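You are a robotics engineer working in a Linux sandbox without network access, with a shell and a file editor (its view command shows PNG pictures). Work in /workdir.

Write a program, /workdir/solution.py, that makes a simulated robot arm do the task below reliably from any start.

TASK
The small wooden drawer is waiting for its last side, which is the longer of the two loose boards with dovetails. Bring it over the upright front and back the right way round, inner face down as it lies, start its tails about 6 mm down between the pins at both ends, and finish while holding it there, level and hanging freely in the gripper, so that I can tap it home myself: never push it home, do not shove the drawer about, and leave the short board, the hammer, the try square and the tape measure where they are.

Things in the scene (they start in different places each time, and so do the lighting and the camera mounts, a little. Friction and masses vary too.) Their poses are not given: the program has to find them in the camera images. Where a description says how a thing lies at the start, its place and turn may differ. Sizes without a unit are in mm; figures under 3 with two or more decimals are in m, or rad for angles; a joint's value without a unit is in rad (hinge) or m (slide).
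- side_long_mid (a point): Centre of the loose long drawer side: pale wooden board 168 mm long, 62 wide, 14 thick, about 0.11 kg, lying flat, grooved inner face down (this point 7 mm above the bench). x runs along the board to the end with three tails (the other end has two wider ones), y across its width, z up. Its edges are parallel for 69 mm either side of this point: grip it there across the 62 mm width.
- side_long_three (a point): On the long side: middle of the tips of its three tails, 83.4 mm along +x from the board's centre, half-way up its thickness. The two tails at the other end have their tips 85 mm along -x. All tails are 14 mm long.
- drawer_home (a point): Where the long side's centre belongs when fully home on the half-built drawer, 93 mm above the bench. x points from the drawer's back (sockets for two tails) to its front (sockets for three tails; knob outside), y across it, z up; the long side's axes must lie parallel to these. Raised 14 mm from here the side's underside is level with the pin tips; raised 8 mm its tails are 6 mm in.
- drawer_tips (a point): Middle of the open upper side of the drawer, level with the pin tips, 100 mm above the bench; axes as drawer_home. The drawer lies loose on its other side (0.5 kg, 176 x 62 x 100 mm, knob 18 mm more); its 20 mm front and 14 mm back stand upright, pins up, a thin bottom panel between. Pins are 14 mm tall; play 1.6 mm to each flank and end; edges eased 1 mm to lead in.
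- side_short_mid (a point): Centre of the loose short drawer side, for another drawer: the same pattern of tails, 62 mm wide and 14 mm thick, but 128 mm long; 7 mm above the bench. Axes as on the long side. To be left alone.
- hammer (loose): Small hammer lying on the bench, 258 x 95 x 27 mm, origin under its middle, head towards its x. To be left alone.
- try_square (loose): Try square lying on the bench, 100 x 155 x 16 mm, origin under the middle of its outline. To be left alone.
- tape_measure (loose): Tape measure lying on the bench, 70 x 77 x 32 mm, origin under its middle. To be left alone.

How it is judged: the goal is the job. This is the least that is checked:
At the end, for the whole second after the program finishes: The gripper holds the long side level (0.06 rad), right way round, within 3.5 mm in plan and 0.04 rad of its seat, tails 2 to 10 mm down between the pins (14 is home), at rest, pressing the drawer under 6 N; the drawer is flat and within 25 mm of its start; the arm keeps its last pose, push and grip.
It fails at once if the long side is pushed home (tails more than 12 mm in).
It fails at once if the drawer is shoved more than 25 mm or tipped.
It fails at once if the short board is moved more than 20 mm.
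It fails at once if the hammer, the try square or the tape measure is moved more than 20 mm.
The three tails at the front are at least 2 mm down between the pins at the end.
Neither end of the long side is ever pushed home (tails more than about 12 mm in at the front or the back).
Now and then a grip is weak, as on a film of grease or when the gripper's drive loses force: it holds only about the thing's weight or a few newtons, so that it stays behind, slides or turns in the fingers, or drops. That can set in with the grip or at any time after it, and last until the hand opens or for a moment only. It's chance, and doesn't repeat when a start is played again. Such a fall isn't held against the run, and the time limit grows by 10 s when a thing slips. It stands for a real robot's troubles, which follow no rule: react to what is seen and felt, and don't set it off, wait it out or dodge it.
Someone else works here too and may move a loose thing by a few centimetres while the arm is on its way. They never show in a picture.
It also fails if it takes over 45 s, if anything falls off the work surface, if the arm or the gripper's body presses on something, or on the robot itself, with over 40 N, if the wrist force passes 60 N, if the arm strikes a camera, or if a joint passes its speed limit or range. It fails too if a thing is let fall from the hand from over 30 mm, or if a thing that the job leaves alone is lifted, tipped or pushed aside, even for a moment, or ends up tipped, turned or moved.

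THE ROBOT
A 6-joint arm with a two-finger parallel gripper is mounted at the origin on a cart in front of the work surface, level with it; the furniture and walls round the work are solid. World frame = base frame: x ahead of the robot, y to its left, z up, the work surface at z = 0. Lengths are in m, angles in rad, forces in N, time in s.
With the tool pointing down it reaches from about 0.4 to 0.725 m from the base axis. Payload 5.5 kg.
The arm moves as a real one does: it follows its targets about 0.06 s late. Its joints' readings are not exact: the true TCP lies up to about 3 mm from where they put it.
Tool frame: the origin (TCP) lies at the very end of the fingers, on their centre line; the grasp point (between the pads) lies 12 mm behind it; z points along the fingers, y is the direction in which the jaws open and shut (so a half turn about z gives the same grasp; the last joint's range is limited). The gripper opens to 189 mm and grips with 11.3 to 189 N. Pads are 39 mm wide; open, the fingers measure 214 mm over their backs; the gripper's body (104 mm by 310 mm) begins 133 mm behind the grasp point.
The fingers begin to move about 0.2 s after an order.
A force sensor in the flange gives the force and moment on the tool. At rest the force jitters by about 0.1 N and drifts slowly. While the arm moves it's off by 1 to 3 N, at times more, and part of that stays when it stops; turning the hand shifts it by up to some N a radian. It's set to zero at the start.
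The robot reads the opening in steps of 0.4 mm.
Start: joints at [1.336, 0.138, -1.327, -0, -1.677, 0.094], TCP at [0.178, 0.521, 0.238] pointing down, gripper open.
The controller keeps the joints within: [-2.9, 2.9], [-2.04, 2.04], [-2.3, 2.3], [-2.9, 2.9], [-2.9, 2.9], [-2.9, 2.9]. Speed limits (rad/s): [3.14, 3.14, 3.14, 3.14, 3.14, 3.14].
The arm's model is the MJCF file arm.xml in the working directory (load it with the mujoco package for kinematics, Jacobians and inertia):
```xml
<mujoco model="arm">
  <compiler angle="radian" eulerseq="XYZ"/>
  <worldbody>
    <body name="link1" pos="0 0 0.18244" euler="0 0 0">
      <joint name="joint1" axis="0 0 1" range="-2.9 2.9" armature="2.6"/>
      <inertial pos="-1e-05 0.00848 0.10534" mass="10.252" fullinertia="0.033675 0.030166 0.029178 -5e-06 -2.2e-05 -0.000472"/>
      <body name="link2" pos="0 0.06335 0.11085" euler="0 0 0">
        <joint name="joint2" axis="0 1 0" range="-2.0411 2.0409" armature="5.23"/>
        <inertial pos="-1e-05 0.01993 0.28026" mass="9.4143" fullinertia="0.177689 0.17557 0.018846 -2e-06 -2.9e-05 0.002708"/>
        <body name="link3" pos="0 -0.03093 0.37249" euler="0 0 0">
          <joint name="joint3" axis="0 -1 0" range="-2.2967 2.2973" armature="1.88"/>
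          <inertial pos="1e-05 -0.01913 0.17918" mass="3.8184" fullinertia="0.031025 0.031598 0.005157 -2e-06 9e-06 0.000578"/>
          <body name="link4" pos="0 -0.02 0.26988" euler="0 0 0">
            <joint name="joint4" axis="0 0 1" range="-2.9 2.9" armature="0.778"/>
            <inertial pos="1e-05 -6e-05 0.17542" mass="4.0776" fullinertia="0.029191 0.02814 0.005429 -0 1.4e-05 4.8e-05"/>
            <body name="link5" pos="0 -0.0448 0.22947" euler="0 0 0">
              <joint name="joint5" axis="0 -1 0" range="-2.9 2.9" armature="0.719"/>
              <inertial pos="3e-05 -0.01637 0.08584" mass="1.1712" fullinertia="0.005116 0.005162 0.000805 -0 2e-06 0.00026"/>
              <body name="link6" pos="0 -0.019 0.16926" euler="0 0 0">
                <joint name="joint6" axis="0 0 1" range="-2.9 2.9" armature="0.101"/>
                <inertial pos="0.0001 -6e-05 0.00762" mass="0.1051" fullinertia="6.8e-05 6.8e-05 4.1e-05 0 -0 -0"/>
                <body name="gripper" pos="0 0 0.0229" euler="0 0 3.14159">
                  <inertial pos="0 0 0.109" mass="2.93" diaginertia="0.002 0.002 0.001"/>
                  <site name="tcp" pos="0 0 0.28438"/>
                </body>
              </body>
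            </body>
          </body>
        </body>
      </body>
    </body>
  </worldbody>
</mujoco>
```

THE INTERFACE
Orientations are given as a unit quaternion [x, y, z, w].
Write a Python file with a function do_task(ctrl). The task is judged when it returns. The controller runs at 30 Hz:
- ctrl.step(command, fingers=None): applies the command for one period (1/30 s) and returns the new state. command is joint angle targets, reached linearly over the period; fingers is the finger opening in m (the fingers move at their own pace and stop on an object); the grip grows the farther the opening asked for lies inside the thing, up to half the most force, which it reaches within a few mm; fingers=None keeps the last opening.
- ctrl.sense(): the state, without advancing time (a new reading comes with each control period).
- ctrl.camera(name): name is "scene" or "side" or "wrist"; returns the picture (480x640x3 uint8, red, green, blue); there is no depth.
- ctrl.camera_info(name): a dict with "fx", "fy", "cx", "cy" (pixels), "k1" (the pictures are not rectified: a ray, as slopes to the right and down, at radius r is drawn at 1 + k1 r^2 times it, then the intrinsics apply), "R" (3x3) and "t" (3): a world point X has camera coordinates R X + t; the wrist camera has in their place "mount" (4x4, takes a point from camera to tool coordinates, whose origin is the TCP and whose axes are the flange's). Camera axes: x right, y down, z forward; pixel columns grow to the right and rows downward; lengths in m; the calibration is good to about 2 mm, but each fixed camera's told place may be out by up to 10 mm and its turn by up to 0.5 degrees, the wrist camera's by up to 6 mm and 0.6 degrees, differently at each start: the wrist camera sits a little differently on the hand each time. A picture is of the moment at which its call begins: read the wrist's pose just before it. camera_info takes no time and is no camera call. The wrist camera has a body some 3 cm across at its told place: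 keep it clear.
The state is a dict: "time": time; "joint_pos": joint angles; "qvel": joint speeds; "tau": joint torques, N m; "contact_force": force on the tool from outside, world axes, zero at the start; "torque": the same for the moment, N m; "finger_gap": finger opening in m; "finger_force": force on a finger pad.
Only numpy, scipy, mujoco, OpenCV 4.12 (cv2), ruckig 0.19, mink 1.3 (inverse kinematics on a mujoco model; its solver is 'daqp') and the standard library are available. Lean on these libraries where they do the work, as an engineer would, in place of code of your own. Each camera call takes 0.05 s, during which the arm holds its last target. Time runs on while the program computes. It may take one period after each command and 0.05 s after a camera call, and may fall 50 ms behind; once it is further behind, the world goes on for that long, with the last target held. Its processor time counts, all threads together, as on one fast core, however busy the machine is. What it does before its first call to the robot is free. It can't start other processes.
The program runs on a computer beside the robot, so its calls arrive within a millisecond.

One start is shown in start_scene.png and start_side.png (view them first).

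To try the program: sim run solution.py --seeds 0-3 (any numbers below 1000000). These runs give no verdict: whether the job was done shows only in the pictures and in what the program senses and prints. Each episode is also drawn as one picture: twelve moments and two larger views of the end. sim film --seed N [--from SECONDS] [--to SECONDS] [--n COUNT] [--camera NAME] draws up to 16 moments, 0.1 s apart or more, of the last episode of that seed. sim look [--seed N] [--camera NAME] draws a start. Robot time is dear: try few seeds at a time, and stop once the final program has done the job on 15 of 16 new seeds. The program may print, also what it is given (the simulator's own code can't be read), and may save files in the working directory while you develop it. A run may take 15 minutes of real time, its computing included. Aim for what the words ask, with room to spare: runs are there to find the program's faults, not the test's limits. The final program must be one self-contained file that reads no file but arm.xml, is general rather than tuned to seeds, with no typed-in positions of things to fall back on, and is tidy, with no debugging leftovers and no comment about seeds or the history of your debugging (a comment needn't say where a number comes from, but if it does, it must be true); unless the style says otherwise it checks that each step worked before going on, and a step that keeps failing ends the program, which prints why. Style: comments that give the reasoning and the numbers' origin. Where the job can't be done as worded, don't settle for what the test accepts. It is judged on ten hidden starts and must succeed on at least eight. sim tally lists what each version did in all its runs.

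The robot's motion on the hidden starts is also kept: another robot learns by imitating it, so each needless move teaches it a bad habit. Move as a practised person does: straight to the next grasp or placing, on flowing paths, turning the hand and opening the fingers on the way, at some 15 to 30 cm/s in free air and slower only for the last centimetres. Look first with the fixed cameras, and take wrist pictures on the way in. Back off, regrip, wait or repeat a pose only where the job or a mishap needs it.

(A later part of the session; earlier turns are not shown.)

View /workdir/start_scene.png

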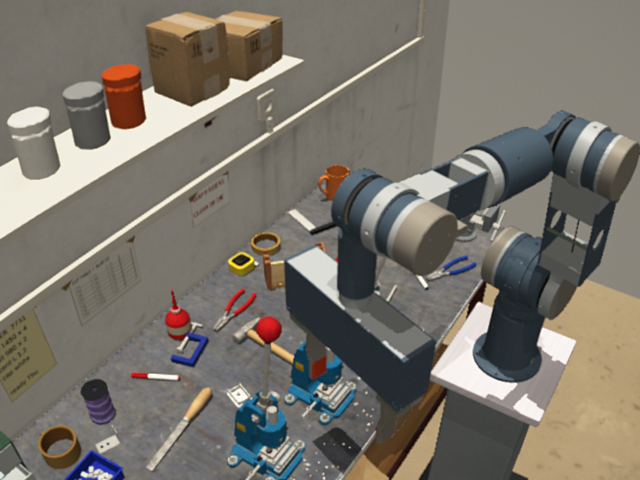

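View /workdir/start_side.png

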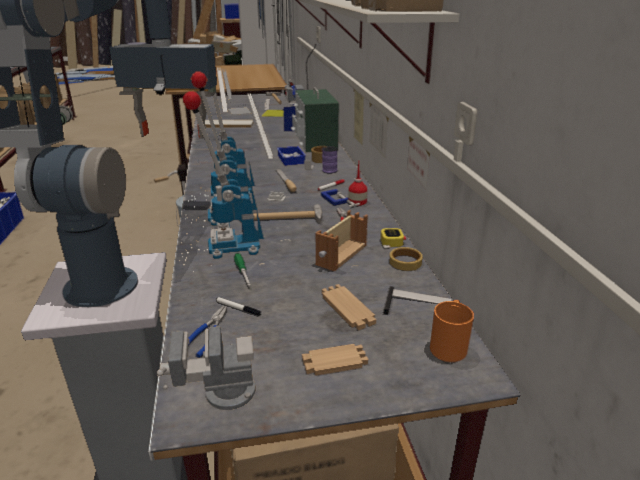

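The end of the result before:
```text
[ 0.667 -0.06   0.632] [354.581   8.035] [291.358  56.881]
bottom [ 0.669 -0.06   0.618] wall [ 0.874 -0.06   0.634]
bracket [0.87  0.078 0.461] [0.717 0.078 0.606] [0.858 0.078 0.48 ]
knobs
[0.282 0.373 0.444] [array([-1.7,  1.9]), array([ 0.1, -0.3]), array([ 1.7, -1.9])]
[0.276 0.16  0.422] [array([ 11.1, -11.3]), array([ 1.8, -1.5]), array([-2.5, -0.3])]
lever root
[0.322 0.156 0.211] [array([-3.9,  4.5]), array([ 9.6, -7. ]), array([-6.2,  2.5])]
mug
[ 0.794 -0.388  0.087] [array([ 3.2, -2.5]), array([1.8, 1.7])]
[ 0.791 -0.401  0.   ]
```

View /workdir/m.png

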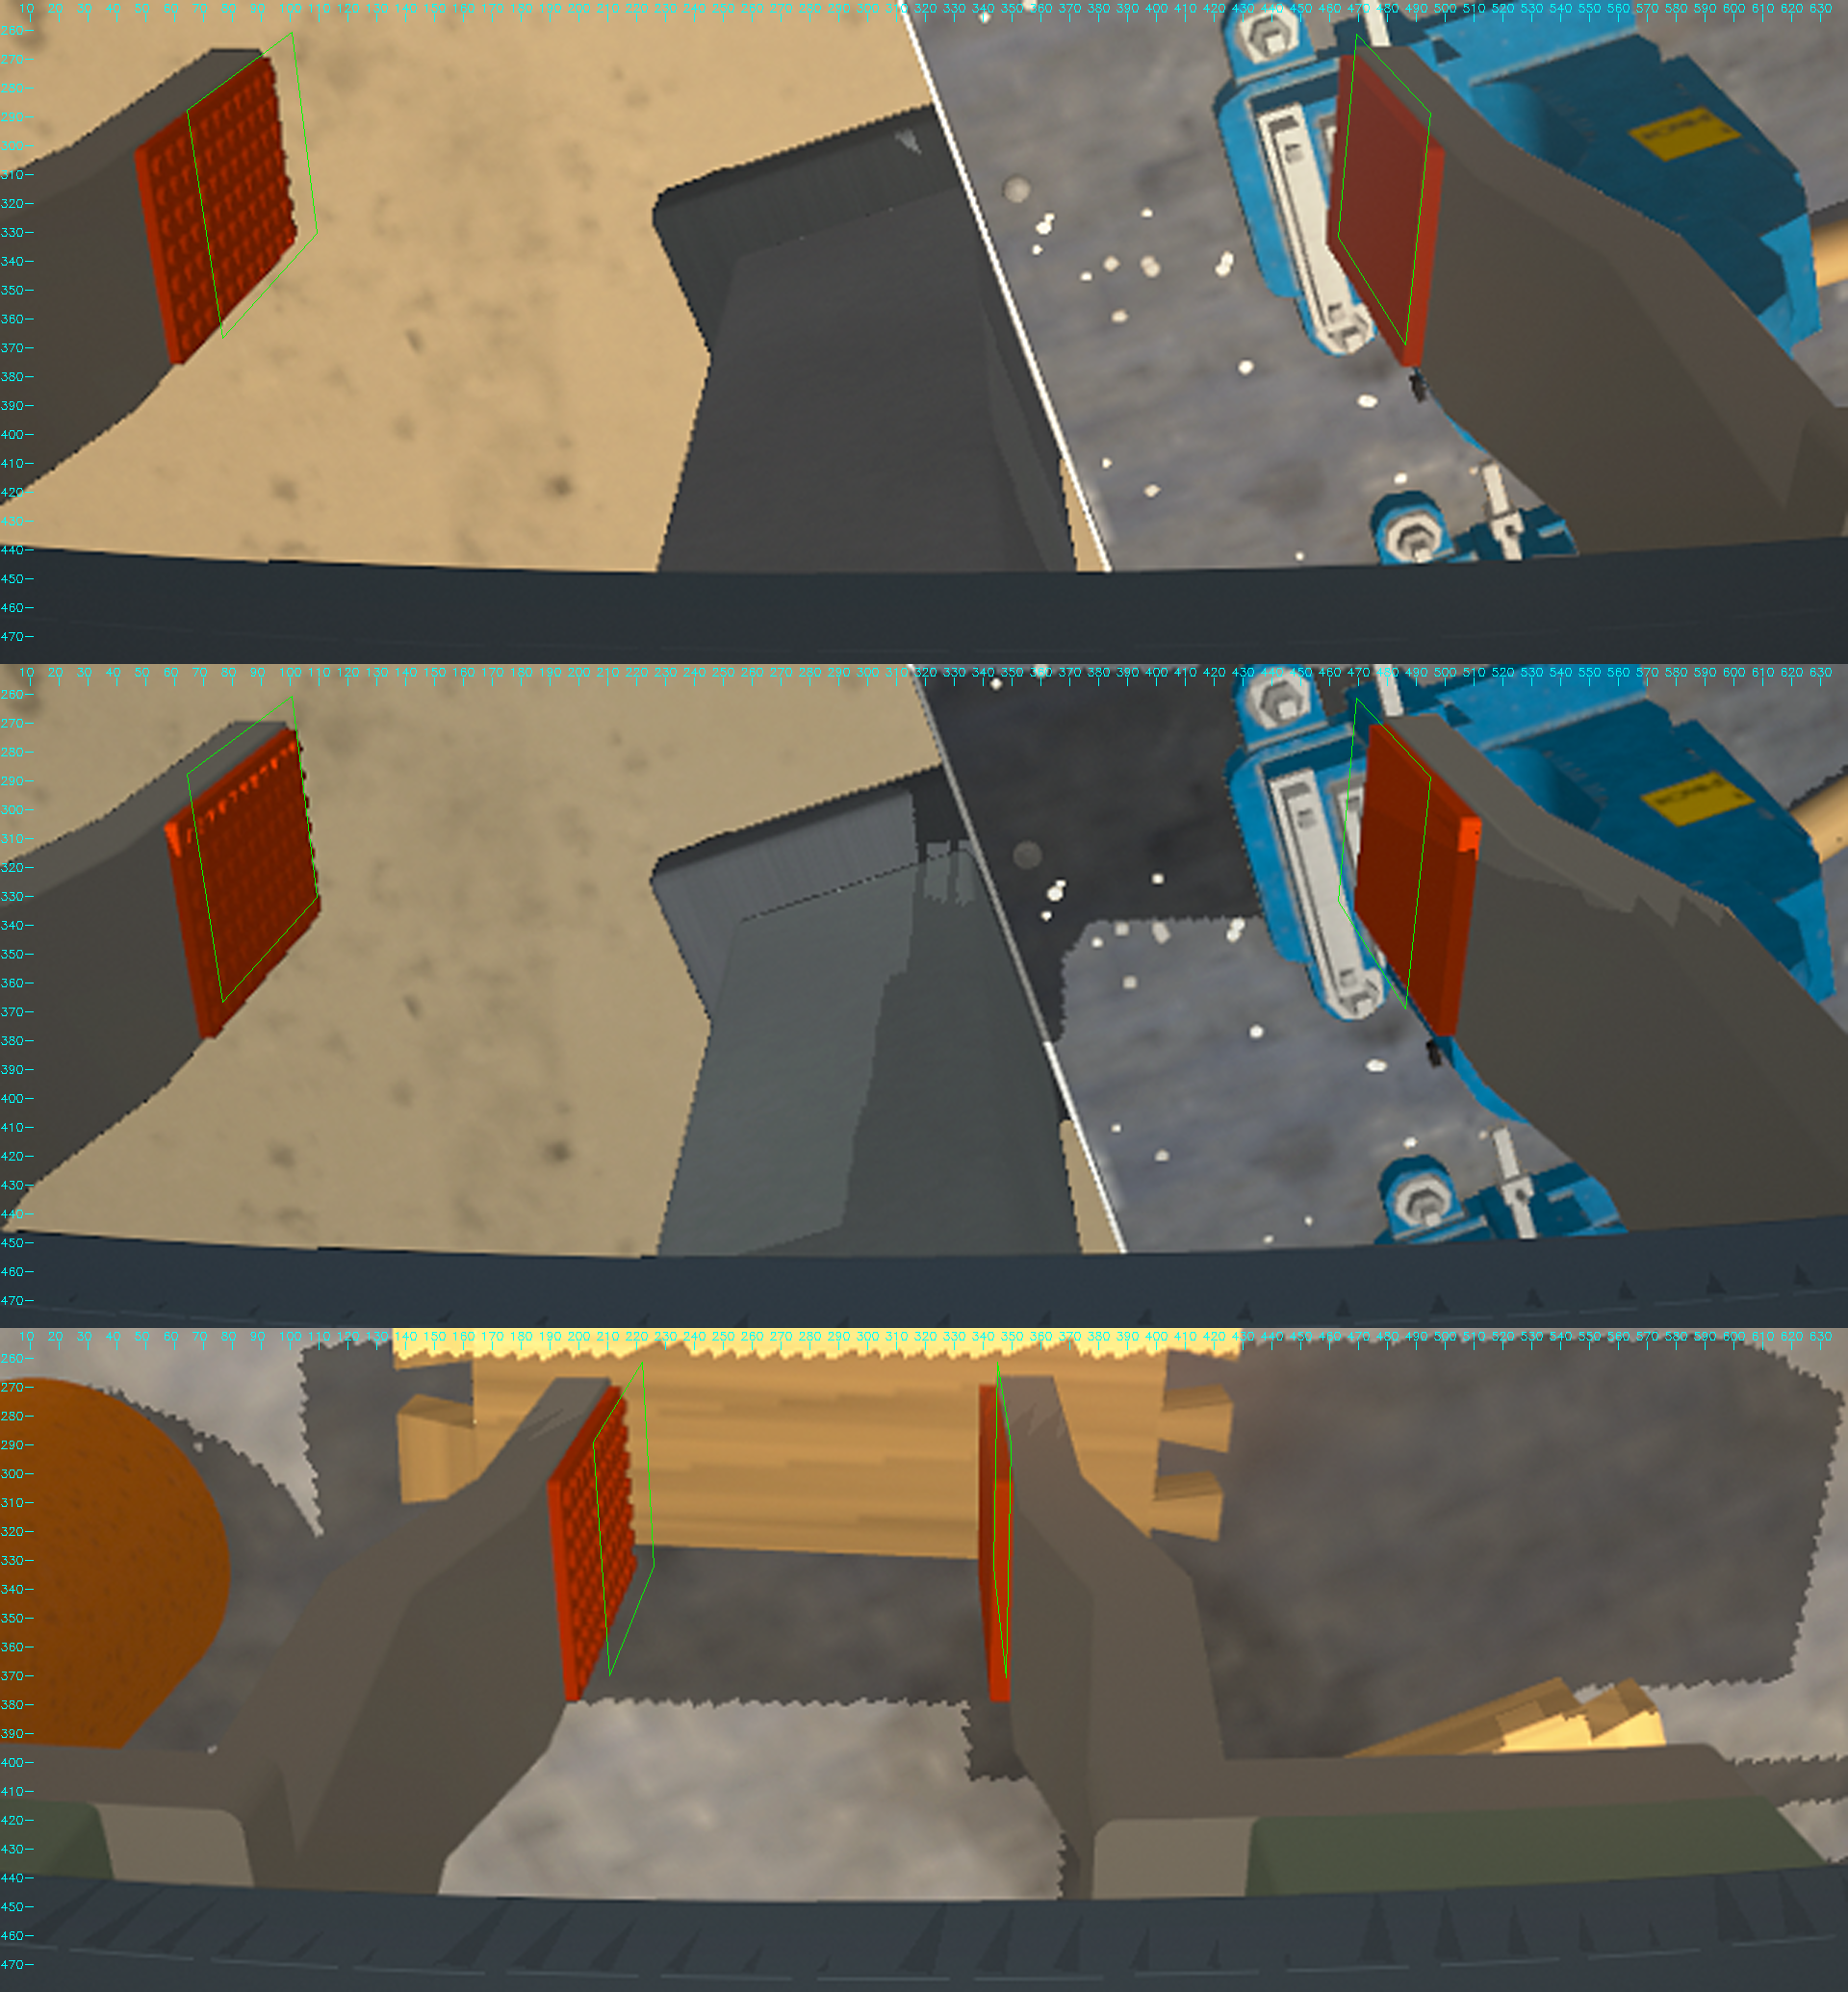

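```bash
cd /workdir; for s in $(seq 100 139); do sim look --seed $s --camera wrist; done > looksw.txt
cat > dev/vision.py <<'E'
import time
from collections import deque, namedtuple

import cv2
import mink
import mujoco
import numpy as np
from scipy.spatial.transform import Rotation

cv2.setNumThreads(1)
MM = 1e-3

# ---------------------------------------------------------------------- poses


def frame(position=(0, 0, 0), yaw=0.0, pitch=0.0, roll=0.0):
    T = np.eye(4)
    T[:3, :3] = Rotation.from_euler("ZYX", (yaw, pitch, roll)).as_matrix()
    T[:3, 3] = position
    return T


def apply(T, points):
    return points @ T[:3, :3].T + T[:3, 3]


def nudged(T, step):
    """T shifted by step[:3] and turned about its own origin by step[3:], in its parent's axes."""
    T = T.copy()
    T[:3, :3] = cv2.Rodrigues(step[3:])[0] @ T[:3, :3]
    T[:3, 3] += step[:3]
    return T


def heading(T):
    return np.arctan2(T[1, 0], T[0, 0])


def wrap(angle):
    return (angle + np.pi) % (2 * np.pi) - np.pi


inv = np.linalg.inv
norm = np.linalg.norm
HALF_TURN = frame(yaw=np.pi)

# --------------------------------------------------------------- shape models

BENCH, PALE, DARK, PAD, METAL = range(5)
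# Chroma (ln red/green, ln green/blue) of each material, read from wrist pictures.
# Unlike brightness, it hardly changes in the hand's hard shadow.
CHROMA = np.array([(0, 0), (0.2, 0.5), (0.45, 0.6), (1.2, 0.6), (0, 0)], np.float32)


class Solid:
    """A union of convex blocks, each a material and 8 corners in mm (one face, then the opposite)."""

    FACES = [(0, 1, 2), (4, 5, 6), (0, 1, 4), (1, 2, 5), (2, 3, 6), (3, 0, 7)]
    EDGES = [e for i in range(4) for e in ((i, (i + 1) % 4), (i + 4, (i + 1) % 4 + 4), (i, i + 4))]

    def __init__(self, blocks):
        self.material = np.array([m for m, _ in blocks])
        self.corners = np.array([c for _, c in blocks]) * MM
        self.centres = self.corners.mean(1)
        a, b, c = (self.corners[:, i] for i in np.transpose(self.FACES))
        normals = np.cross(b - a, c - a)
        normals *= np.sign((normals * (a - self.centres[:, None])).sum(2, keepdims=True))
        self.normals = normals.transpose(1, 0, 2).reshape(-1, 3)
        self.offsets = (normals * a).sum(2).T.ravel()
        points, tangents = [], []
        for corners in self.corners[self.material != METAL]:
            for p, q in corners[self.EDGES]:
                length = norm(q - p)
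                count = int(np.ceil(length / (2 * MM if length < 30 * MM else 4 * MM)))
                points += [p + (q - p) * (i + 0.5) / count for i in range(count)]
                tangents += [(q - p) / length] * count
        self.points, self.tangents = np.array(points), np.array(tangents)

    def cast(self, T, origin, rays):
        """Distance and material of the first hit of each world ray, the solid standing at T."""
        normals = self.normals @ T[:3, :3].T
        room = (self.offsets - normals @ (origin - T[:3, 3])).astype(np.float32)
        rate = normals.astype(np.float32) @ rays.T.astype(np.float32) + np.float32(1e-30)
        reach = (room[:, None] / rate).reshape(6, len(self.material), len(rays))
        leaving = (rate > 0).reshape(reach.shape)
        enter = np.where(leaving, 0, reach).max(0)
        enter[enter >= np.where(leaving, reach, np.inf).min(0)] = np.inf
        return enter.min(0), self.material[enter.argmin(0)]


def wedge(material, x0, y0, x1, y1, z):
    """An upright block spanning y0 = (from, to) at x0 and y1 at x1."""
    outline = [(x0, y0[0]), (x0, y0[1]), (x1, y1[1]), (x1, y1[0])]
    return material, [(x, y, h) for h in z for x, y in outline]


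def box(material, x, y, z):
    return wedge(material, x[0], y, x[1], y, z)


# Overall sizes are the task's; tails, pins, panel and fingers were measured in wrist pictures.
THREE_TAILS = ((-19.3, 0, 19.3), 2.95, 5.4)     # centres, half width at the root and at the tip
TWO_TAILS = ((-14.7, 14.7), 7.5, 10.15)
PLAY = 1.6


def tails(pattern, root, tip):
    centres, narrow, wide = pattern
    return [wedge(PALE, root, (c - narrow, c + narrow), tip, (c - wide, c + wide), (-7, 7))
            for c in centres]


def pins(pattern, root, tip):
    """What is left of an end's top 14 mm once the tails and their play are cut out."""
    centres, narrow, wide = pattern
    spans = [np.r_[-31, np.add.outer(centres, (-half - PLAY, half + PLAY)).ravel(), 31].reshape(-1, 2)
             for half in (narrow + 0.3, wide + 0.3)]
    return [wedge(DARK, root, a, tip, b, (86, 100)) for a, b in zip(*spans)]


def finger(side):
    """One finger in tool axes, its pad's face at y = 0."""
    def slab(low, high):
        return METAL, [(x, side * y, z) for z, inner, outer in (low, high)
                       for x, y in ((-20, inner), (-20, outer), (20, outer), (20, inner))]
    return Solid([box(PAD, (-18, 18), (0, side * 3), (-46, 0)),
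                  slab((0, 3, 13), (-47, 3, 17)), slab((-47, 3, 17), (-85, 12, 31)),
                  slab((-85, 12, 31), (-135, 10, 31)),
                  box(METAL, (-50, 30), (side * 12, side * 100), (-145, -125))])


WIDTH = (-31, 31)
BOARD = Solid([box(PALE, (-69.4, 69.4), WIDTH, (-7, 7))]
              + tails(THREE_TAILS, 69.4, 83.4) + tails(TWO_TAILS, -69.4, -85))
# The drawer's origin is on the bench, under drawer_home.
DRAWER = Solid([box(PALE, (-71, 71), WIDTH, (0, 14)),           # the side it lies on
                box(PALE, (-71, 71), (-23, -18), (14, 90)),     # bottom panel
                box(DARK, (71, 91), WIDTH, (0, 86)),            # front
                box(DARK, (85, 91), WIDTH, (86, 100)),          # lap hiding the three tails
                box(DARK, (-85, -71), WIDTH, (0, 86)),          # back
                box(METAL, (91, 109), (-8, 8), (42, 58))]       # knob
               + pins(THREE_TAILS, 71, 85) + pins(TWO_TAILS, -71, -85))
FINGERS = {side: finger(side) for side in (-1, 1)}

# --------------------------------------------------------------------- vision


class Picture:
    """One picture with its lens model. For a fixed camera `tool` is the identity."""

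    def __init__(self, rgb, info, tool=None, gap=None):
        self.focal = np.array([info["fx"], info["fy"]])
        self.centre = np.array([info["cx"], info["cy"]])
        self.k1 = info["k1"]
        self.on_wrist = tool is not None
        self.tool = tool if self.on_wrist else np.eye(4)
        self.gap = gap
        # The gripper's body fills the bottom of the wrist picture.
        self.limits = np.array([635, 432 if self.on_wrist else 475])
        # The offset of 8 grey levels keeps noise in dark places from passing for colour.
        r, g, b = cv2.split(cv2.log(cv2.GaussianBlur(rgb.astype(np.float32), (3, 3), 0.6) + 8))
        self.chroma = cv2.merge([r - g, g - b])

    def project(self, camera, points):
        local = (points - camera[:3, 3]) @ camera[:3, :3]
        slope = local[..., :2] / np.maximum(local[..., 2:], 0.01)
        radius2 = np.minimum((slope ** 2).sum(-1, keepdims=True), 1.0)
        return slope * (1 + self.k1 * radius2) * self.focal + self.centre

    def rays(self, camera, pixels):
        drawn = slope = (pixels - self.centre) / self.focal
        for _ in range(6):
            slope = drawn / (1 + self.k1 * (slope ** 2).sum(-1, keepdims=True))
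        return slope @ camera[:3, :2].T + camera[:3, 2]

    def shows(self, pixels):
        return ((pixels > 4) & (pixels < self.limits)).all(-1)

    def find_edges(self, pixels, normals, contrast, reach):
        """Offset along each normal of the expected chroma step; NaN where there is none."""
        steps = np.arange(-reach - 1.5, reach + 1.6, 0.5)
        grid = (pixels[:, None] + steps[:, None] * normals[:, None]).astype(np.float32)
        strip = cv2.remap(self.chroma, grid, None, cv2.INTER_LINEAR, borderMode=cv2.BORDER_REPLICATE)
        size = norm(contrast, axis=1, keepdims=True)
        profile = np.einsum("nkc,nc->nk", strip, contrast / size)
        rise = profile[:, 4:] - profile[:, :-4]
        steps = steps[3:-3]
        before, here, after = rise[:, :-2], rise[:, 1:-1], rise[:, 2:]
        peak = (here > before) & (here >= after) & (here > 0.15 * size)
        best = (peak * np.minimum(here, size) * (1 - 0.6 * abs(steps) / reach)).argmax(1)
        at = np.arange(len(best)), best
        bend = np.minimum(before[at] - 2 * here[at] + after[at], -1e-9)
        return np.where(peak[at], steps[best] + 0.25 * (before[at] - after[at]) / bend, np.nan)

    def wood(self):
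        """Per pixel: how much it looks like wood at all, and like the dark wood, each 0 to 1."""
        sample = self.chroma[::8, ::8].reshape(-1, 2)
        grey = sample[abs(sample).sum(1) < 0.3]
        warm, yellow = cv2.split(self.chroma - (np.median(grey, axis=0) if len(grey) else 0))
        # The gates shut out the red, yellow and blue tools.
        wood = (np.clip((warm + yellow - 0.12) / 0.15, 0, 1) * (yellow > 0.4 * warm)
                * (yellow < 1.1) * (warm > -0.03)).astype(np.float32)
        return wood, wood * np.clip((warm - 0.15) / 0.2, 0, 1).astype(np.float32)


def materials_seen(items, origin, rays):
    nearest, seen = np.full(len(rays), np.inf), np.full(len(rays), BENCH)
    for solid, T in items:
        distance, material = solid.cast(T, origin, rays)
        seen = np.where(distance < nearest, material, seen)
        nearest = np.minimum(distance, nearest)
    return seen, nearest


def outline(picture, camera, solid, T, items):
    """The solid's edge points at which the picture should change from one material to another.

    Returns their indices, their normals in the picture and the chroma step across them."""
    points = apply(T, solid.points)
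    pixels = picture.project(camera, points)
    along = picture.project(camera, points + solid.tangents @ T[:3, :3].T * 1e-4) - pixels
    normals = along[:, ::-1] * (1, -1) / (norm(along, axis=1, keepdims=True) + 1e-12)
    index = np.flatnonzero(picture.shows(pixels))

    def either_side(distance, items):
        shifted = [pixels[index] + sign * distance * normals[index] for sign in (-1, 1)]
        seen, _ = materials_seen(items, camera[:3, 3], picture.rays(camera, np.vstack(shifted)))
        return seen.reshape(2, -1)

    # Most points lie inside the solid's own image, so sift them on it alone first.
    index = index[np.not_equal(*either_side(0.05, [(solid, T)]))]
    close, wide = either_side(0.05, items), either_side(1.5, items)
    if PAD in solid.material:
        usable = (close == PAD).sum(0) == 1
    else:
        usable = (close[0] != close[1]) & (close < PAD).all(0)
        rays = picture.rays(camera, pixels[index])
        depth = (points[index] - camera[:3, 3]) @ camera[:3, 2]
        others = [item for item in items if item[0] is not solid]
        usable &= materials_seen(others, camera[:3, 3], rays)[1] > depth
    usable &= (close == wide).all(0)
    index, close = index[usable], close[:, usable]
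    return index, normals[index], CHROMA[close[1]] - CHROMA[close[0]]


def sweep(picture, camera, solid, height, area, count, pause):
    """The best few upright poses of a solid within area = (x0, x1, y0, y1), by correlation."""
    middle = np.array([np.mean(area[:2]), np.mean(area[2:]), height])
    scale = min(1.0, (middle - camera[:3, 3]) @ camera[:3, 2] / picture.focal[0] / (3 * MM))
    half = 48
    maps = [cv2.resize(m, None, fx=scale, fy=scale, interpolation=cv2.INTER_AREA) for m in picture.wood()]
    rim = np.array([(x, y, height) for x in area[:2] for y in area[2:]])
    rim = picture.project(camera, rim) * scale
    low = np.clip(rim.min(0), 0, np.array(maps[0].shape[::-1]) - 2).astype(int)
    high = np.clip(rim.max(0), low + 1, np.array(maps[0].shape[::-1]) - 1).astype(int)
    wood, dark = (cv2.copyMakeBorder(m, *[half] * 4, cv2.BORDER_CONSTANT)
                  [low[1]:high[1] + 2 * half + 1, low[0]:high[0] + 2 * half + 1] for m in maps)
    pixels = np.stack(np.meshgrid(np.arange(low[0], high[0] + 1), np.arange(low[1], high[1] + 1)), -1)
    rays = picture.rays(camera, (pixels + 0.5) / scale - 0.5)
    places = camera[:3, 3] + rays * (height - camera[2, 3]) / rays[..., 2:]
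    inside = ((places[..., :2] >= area[::2]) & (places[..., :2] <= area[1::2])).all(-1)
    found = []
    for yaw in np.arange(0, np.pi if solid is BOARD else 2 * np.pi, np.pi / 18):
        T = frame(middle, yaw)
        corners = picture.project(camera, apply(T, solid.corners)) - picture.project(camera, middle)
        drawing = np.zeros((2 * half + 1,) * 2, np.uint8)
        distance = norm(apply(T, solid.centres) - camera[:3, 3], axis=1)
        for i in np.r_[0, 1 + np.argsort(-distance[1:])]:
            hull = cv2.convexHull(np.round((corners[i] * scale + half) * 16).astype(np.int32))
            cv2.fillConvexPoly(drawing, hull, int(solid.material[i]), shift=4)
        body = ((drawing == PALE) | (drawing == DARK)).astype(np.float32)
        ring = cv2.dilate(body, np.ones((7, 7))) - body
        score = cv2.matchTemplate(wood, body / body.sum() - 0.5 * ring / ring.sum(), cv2.TM_CCORR)
        pale, brown = (drawing == PALE).astype(np.float32), (drawing == DARK).astype(np.float32)
        tint = brown / max(brown.sum(), 1) - pale / max(pale.sum(), 1)
        score += (0.7 if brown.any() else 0.15) * cv2.matchTemplate(dark, tint, cv2.TM_CCORR)
        score[~inside] = -1
        at = np.unravel_index(score.argmax(), score.shape)
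        found.append((score[at], places[at], yaw))
        pause()
    chosen = []
    for _, place, yaw in sorted(found, key=lambda f: -f[0]):
        if all(norm(place - p) > 0.03 or abs(np.sin(yaw - y)) > 0.25 for p, y in chosen):
            chosen.append((place, yaw))
    return [frame(place, yaw) for place, yaw in chosen[:count]]


CAMERA, THE_DRAWER, THE_BOARD = range(3)
SOLIDS = {THE_DRAWER: DRAWER, THE_BOARD: BOARD}


class Belief:
    """Kalman estimate of the camera's mount and the poses of the drawer and the board.

    Fitting all three to the same pictures gives the board's place relative to the drawer far
    better than the camera's mount or the arm's own position are known. The board's pose is in
    world axes while it lies and in tool axes while it is held."""

    def __init__(self, poses, covariance=None, held=False):
        self.poses = dict(poses)
        self.covariance = np.eye(18) * 1e-12 if covariance is None else covariance.copy()
        self.held = held
        self.match = {}

    def copy(self):
        return Belief(self.poses, self.covariance, self.held)

    def reset(self, part, T, sigmas):
        block = slice(6 * part, 6 * part + 6)
        self.poses[part] = T
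        self.covariance[block] = self.covariance[:, block] = 0
        self.loosen(part, sigmas)

    def loosen(self, part, sigmas):
        block = slice(6 * part, 6 * part + 6)
        self.covariance[block, block] += np.diag(np.square(sigmas))

    def parent(self, part, picture):
        return picture.tool if part == CAMERA or (part == THE_BOARD and self.held) else np.eye(4)

    def world(self, part, picture):
        return self.parent(part, picture) @ self.poses[part]

    def fitted(self, picture, parts, reaches, pause):
        """A new belief with the parts' outlines drawn onto the picture's edges.

        `reaches` are the search distances in pixels, round by round. With no parts the pads are
        fitted instead, which tells about the mount alone. The result's `match` holds, for each
        part enough of which is in view, the share of its outline that lies on an edge."""
        new, step = self.copy(), np.zeros(18)
        prior = inv(self.covariance)
        fingers = [(solid, picture.tool @ frame((0, side * picture.gap / 2, 0)))
                   for side, solid in FINGERS.items() if picture.on_wrist]
        for turn, reach in enumerate(reaches):
            camera = new.world(CAMERA, picture)
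            things = {p: (SOLIDS[p], new.world(p, picture)) for p in SOLIDS if p in new.poses}
            subjects = [(p, *things[p]) for p in parts] or [(None, *f) for f in fingers]
            if turn % 2 == 0:
                items = list(things.values()) + fingers
                outlines = [outline(picture, camera, solid, T, items) for _, solid, T in subjects]
            rows, misses, owners = [], [], []
            for (part, solid, T), (index, normals, contrast) in zip(subjects, outlines):
                if len(index) == 0:
                    continue
                points = apply(T, solid.points[index])
                pixels = picture.project(camera, points)
                moved = picture.project(camera, points[:, None] + 1e-5 * np.eye(3))
                pull = np.einsum("nkc,nc->nk", moved - pixels[:, None], normals) / 1e-5
                row = np.zeros((len(index), 3, 2, 3))
                for who, origin, sign in ((CAMERA, camera[:3, 3], -1), (part, T[:3, 3], 1)):
                    if who is not None:
                        twist = np.stack([pull, np.cross(points - origin, pull)], 1)
                        row[:, who] = sign * twist @ new.parent(who, picture)[:3, :3]
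                rows.append(row.reshape(-1, 18))
                misses.append(picture.find_edges(pixels, normals, contrast, reach))
                owners.append((part, abs(solid.points[index, 0]) > 69 * MM))
            if not rows:
                return new
            jacobian, miss = np.vstack(rows), np.concatenate(misses)
            found, miss = ~np.isnan(miss), np.nan_to_num(miss)
            change = np.zeros(18)
            for tolerance in (reach / 2, reach / 3, reach / 4, reach / 4):
                # Neighbouring points share their errors, so each counts as only good to 1.5 pixels.
                weight = found / (1 + ((miss - jacobian @ change) / tolerance) ** 2) / 1.5 ** 2
                information = prior + (jacobian.T * weight) @ jacobian
                change = np.linalg.solve(information, jacobian.T @ (weight * miss) - prior @ step)
            step += change
            new.poses = {p: nudged(T, step[6 * p:6 * p + 6]) for p, T in self.poses.items()}
            pause()
        new.covariance = inv(information)
        on_edge = found * np.exp(-0.5 * (miss - jacobian @ change) ** 2)
        for (part, at_ends), hit in zip(owners, np.split(on_edge, np.cumsum([len(m) for m in misses]))):
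            # The long edges fit a thing that is shifted lengthwise or end for end: trust the ends.
            if part is None or at_ends.sum() >= 25:
                new.match[part] = hit.mean() if part is None else min(hit[at_ends].mean(), hit.mean())
        return new
E
cat > dev/t1.py <<'E'
from vision import *
import pickle,u
np.set_printoptions(precision=2,suppress=True,linewidth=200)
sh,log=pickle.load(open('data/p1.pkl','rb'))
nop=lambda:None
def pic(s):
    return Picture(s['img'],s['info'],u.fk(s['s']['joint_pos']),s['s']['finger_gap'])
def draw(img,p,b,parts,k=2):
    im=cv2.resize(img[...,::-1],None,fx=k,fy=k,interpolation=cv2.INTER_CUBIC);cam=b.world(0,p)
    f=[(s,p.tool@frame((0,sd*p.gap/2,0))) for sd,s in FINGERS.items() if p.on_wrist]
    th={q:(SOLIDS[q],b.world(q,p)) for q in SOLIDS if q in b.poses}
    for s,T in [th[q] for q in parts]+f:
        i,n,c=outline(p,cam,s,T,list(th.values())+f)
        if len(i)==0: continue
        px=p.project(cam,apply(T,s.points[i]));m=p.find_edges(px,n,c,2)
        for a,e in zip(px,m): cv2.circle(im,tuple(np.round(((a+.5)*k-.5)*8).astype(int)),8,(0,255,0) if abs(e)<1 else (255,0,255),-1,cv2.LINE_AA,3)
    for s,T in f:
        for c in s.corners[1:]: cv2.polylines(im,[cv2.convexHull(((p.project(cam,apply(T,c))+.5)*k).astype(np.int32))],True,(255,255,0),1)
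    return im
if __name__=='__main__':
    M0=sh[2]['info']['mount']
    b=Belief({0:M0});b.reset(0,M0,[.0035]*3+[.006]*3)
    def pm(b): return np.r_[(b.poses[0]-M0)[:3,3]*1e3,Rotation.from_matrix(b.poses[0][:3,:3]@M0[:3,:3].T).as_rotvec()*1e3]
    b=b.fitted(pic(sh[2]),[],(16,8,4,2),nop);print(b.match,pm(b),np.sqrt(np.diag(b.covariance))[:6]*1e3)
    ims={2:draw(sh[2]['img'],pic(sh[2]),b,[])}
    b.loosen(0,[.001]*3+[.002]*3)
    last={}
    for k in [9,12,13,14,15,16,17,18,19,20,21,22,23,26,27,28,29,30]:
        t=time.process_time();p=pic(sh[k]);part=1 if k<23 else 2
        if part not in b.poses:
            c=sweep(p,b.world(0,p),SOLIDS[part],[0,0,.007][part],[0,(.45,.7,-.1,.15),(.5,.7,-.45,-.25)][part],1,nop);r=[]
            for T in (c[0],c[0]@HALF_TURN):
                a=b.copy();a.reset(part,T,[.01,.01,.0015,.004,.004,.1]);r.append(a.fitted(p,[part],(12,8,4,2),nop))
            print([a.match for a in r]);b=max(r,key=lambda a:a.match[part])
        else:
            b.loosen(part,[.0007]*3+[.002]*3);b=b.fitted(p,[part],(6,3,2),nop)
        T=b.poses[part];print(k,sh[k]['tag'][:1] or ' ',round(b.match.get(part,0),2),T[:3,3]*1e3,Rotation.from_matrix(T[:3,:3]).as_euler('ZYX')*1e3,pm(b),round(time.process_time()-t,3))
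        ims[k]=draw(sh[k]['img'],p,b,[part])
    cv2.imwrite('m.png',np.vstack([np.hstack([ims[15][:,:1000],ims[21][:,200:1200]]),np.hstack([ims[30][:,:1000],ims[26][:,:1000]])]))
E
python dev/t1.py
```

View /workdir/m.png

```text
{None: np.float64(0.9268191410629446)} [ 1.56  2.57  0.66 -1.53  1.88  2.36] [1.14 1.27 0.59 4.43 5.12 2.6 ]
[{1: np.float64(0.9397253265052948)}, {1: np.float64(0.5885163787439174)}]
9   0.94 [558.87  28.11  -0.6 ] [-842.48   -1.2    -0.52] [ 1.04  2.69  0.16 -0.91  4.59  2.55] 0.091
12 m 0.94 [558.91  27.91  -0.57] [-842.42   -1.09   -0.08] [ 1.12  2.67  0.19 -0.97  4.21  2.53] 0.026
13 m 0.91 [559.38  27.87   0.1 ] [-842.48   -0.09    0.51] [ 1.18  2.47  0.35 -1.84  3.96  2.22] 0.029
14   0.9 [559.65  27.45   0.43] [-842.22   -0.37    1.28] [ 1.27  2.37  0.41 -2.23  3.54  2.12] 0.025
15   0.83 [560.04  26.39   0.44] [-843.32   -0.84    0.78] [ 1.48  2.3   0.49 -3.    2.46  2.99] 0.024
16   0.87 [560.31  26.61   0.61] [-845.03    2.28    2.93] [ 1.04  2.38  0.37 -3.31  4.29  3.27] 0.029
17   0.86 [560.31  26.71   0.47] [-843.09    3.83    3.39] [ 0.89  2.61  0.34 -2.62  4.82  3.59] 0.024
18   0.73 [560.27  26.88   0.22] [-842.8     3.51    4.19] [ 0.75  2.64  0.31 -2.47  5.16  3.71] 0.025
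19   0.8 [560.53  27.07  -0.1 ] [-842.43    3.4     4.82] [ 0.73  2.7   0.3  -2.36  5.23  3.96] 0.019
20   0.92 [560.37  27.41  -0.5 ] [-841.04    4.9     4.97] [ 0.72  2.72  0.29 -2.42  5.39  3.8 ] 0.024
21   0.86 [560.19  26.84   0.07] [-843.18    6.43    4.63] [ 0.72  2.58  0.28 -2.58  5.52  3.5 ] 0.019
22 m 0.86 [560.    27.18  -0.03] [-842.54    7.11    3.95] [ 0.68  2.59  0.27 -2.63  5.65  3.62] 0.023
[{2: np.float64(0.980504346436304)}, {2: np.float64(0.39557063040949214)}]
23   0.98 [ 610.2  -360.74    8.52] [2662.96   -0.42    0.31] [ 0.68  2.61  0.83 -2.59  5.64  3.65] 0.144
26   0.95 [ 609.87 -360.92    7.9 ] [2663.21   -0.39   -0.39] [ 0.72  2.58  0.73 -2.73  5.51  3.83] 0.021
27   0.9 [ 609.94 -361.01    7.95] [2662.97   -0.77   -0.54] [ 0.75  2.56  0.74 -2.77  5.47  3.81] 0.01
28   0.89 [ 609.94 -360.85    7.99] [2662.8    -0.68   -0.53] [ 0.79  2.52  0.74 -2.81  5.45  3.78] 0.011
29   0.88 [ 609.93 -360.73    7.77] [2662.61   -0.68   -0.  ] [ 0.8   2.52  0.74 -2.83  5.42  3.77] 0.009
30   0.91 [ 609.94 -360.79    8.2 ] [2662.58   -0.28   -1.03] [ 0.78  2.51  0.74 -2.85  5.47  3.77] 0.011
```

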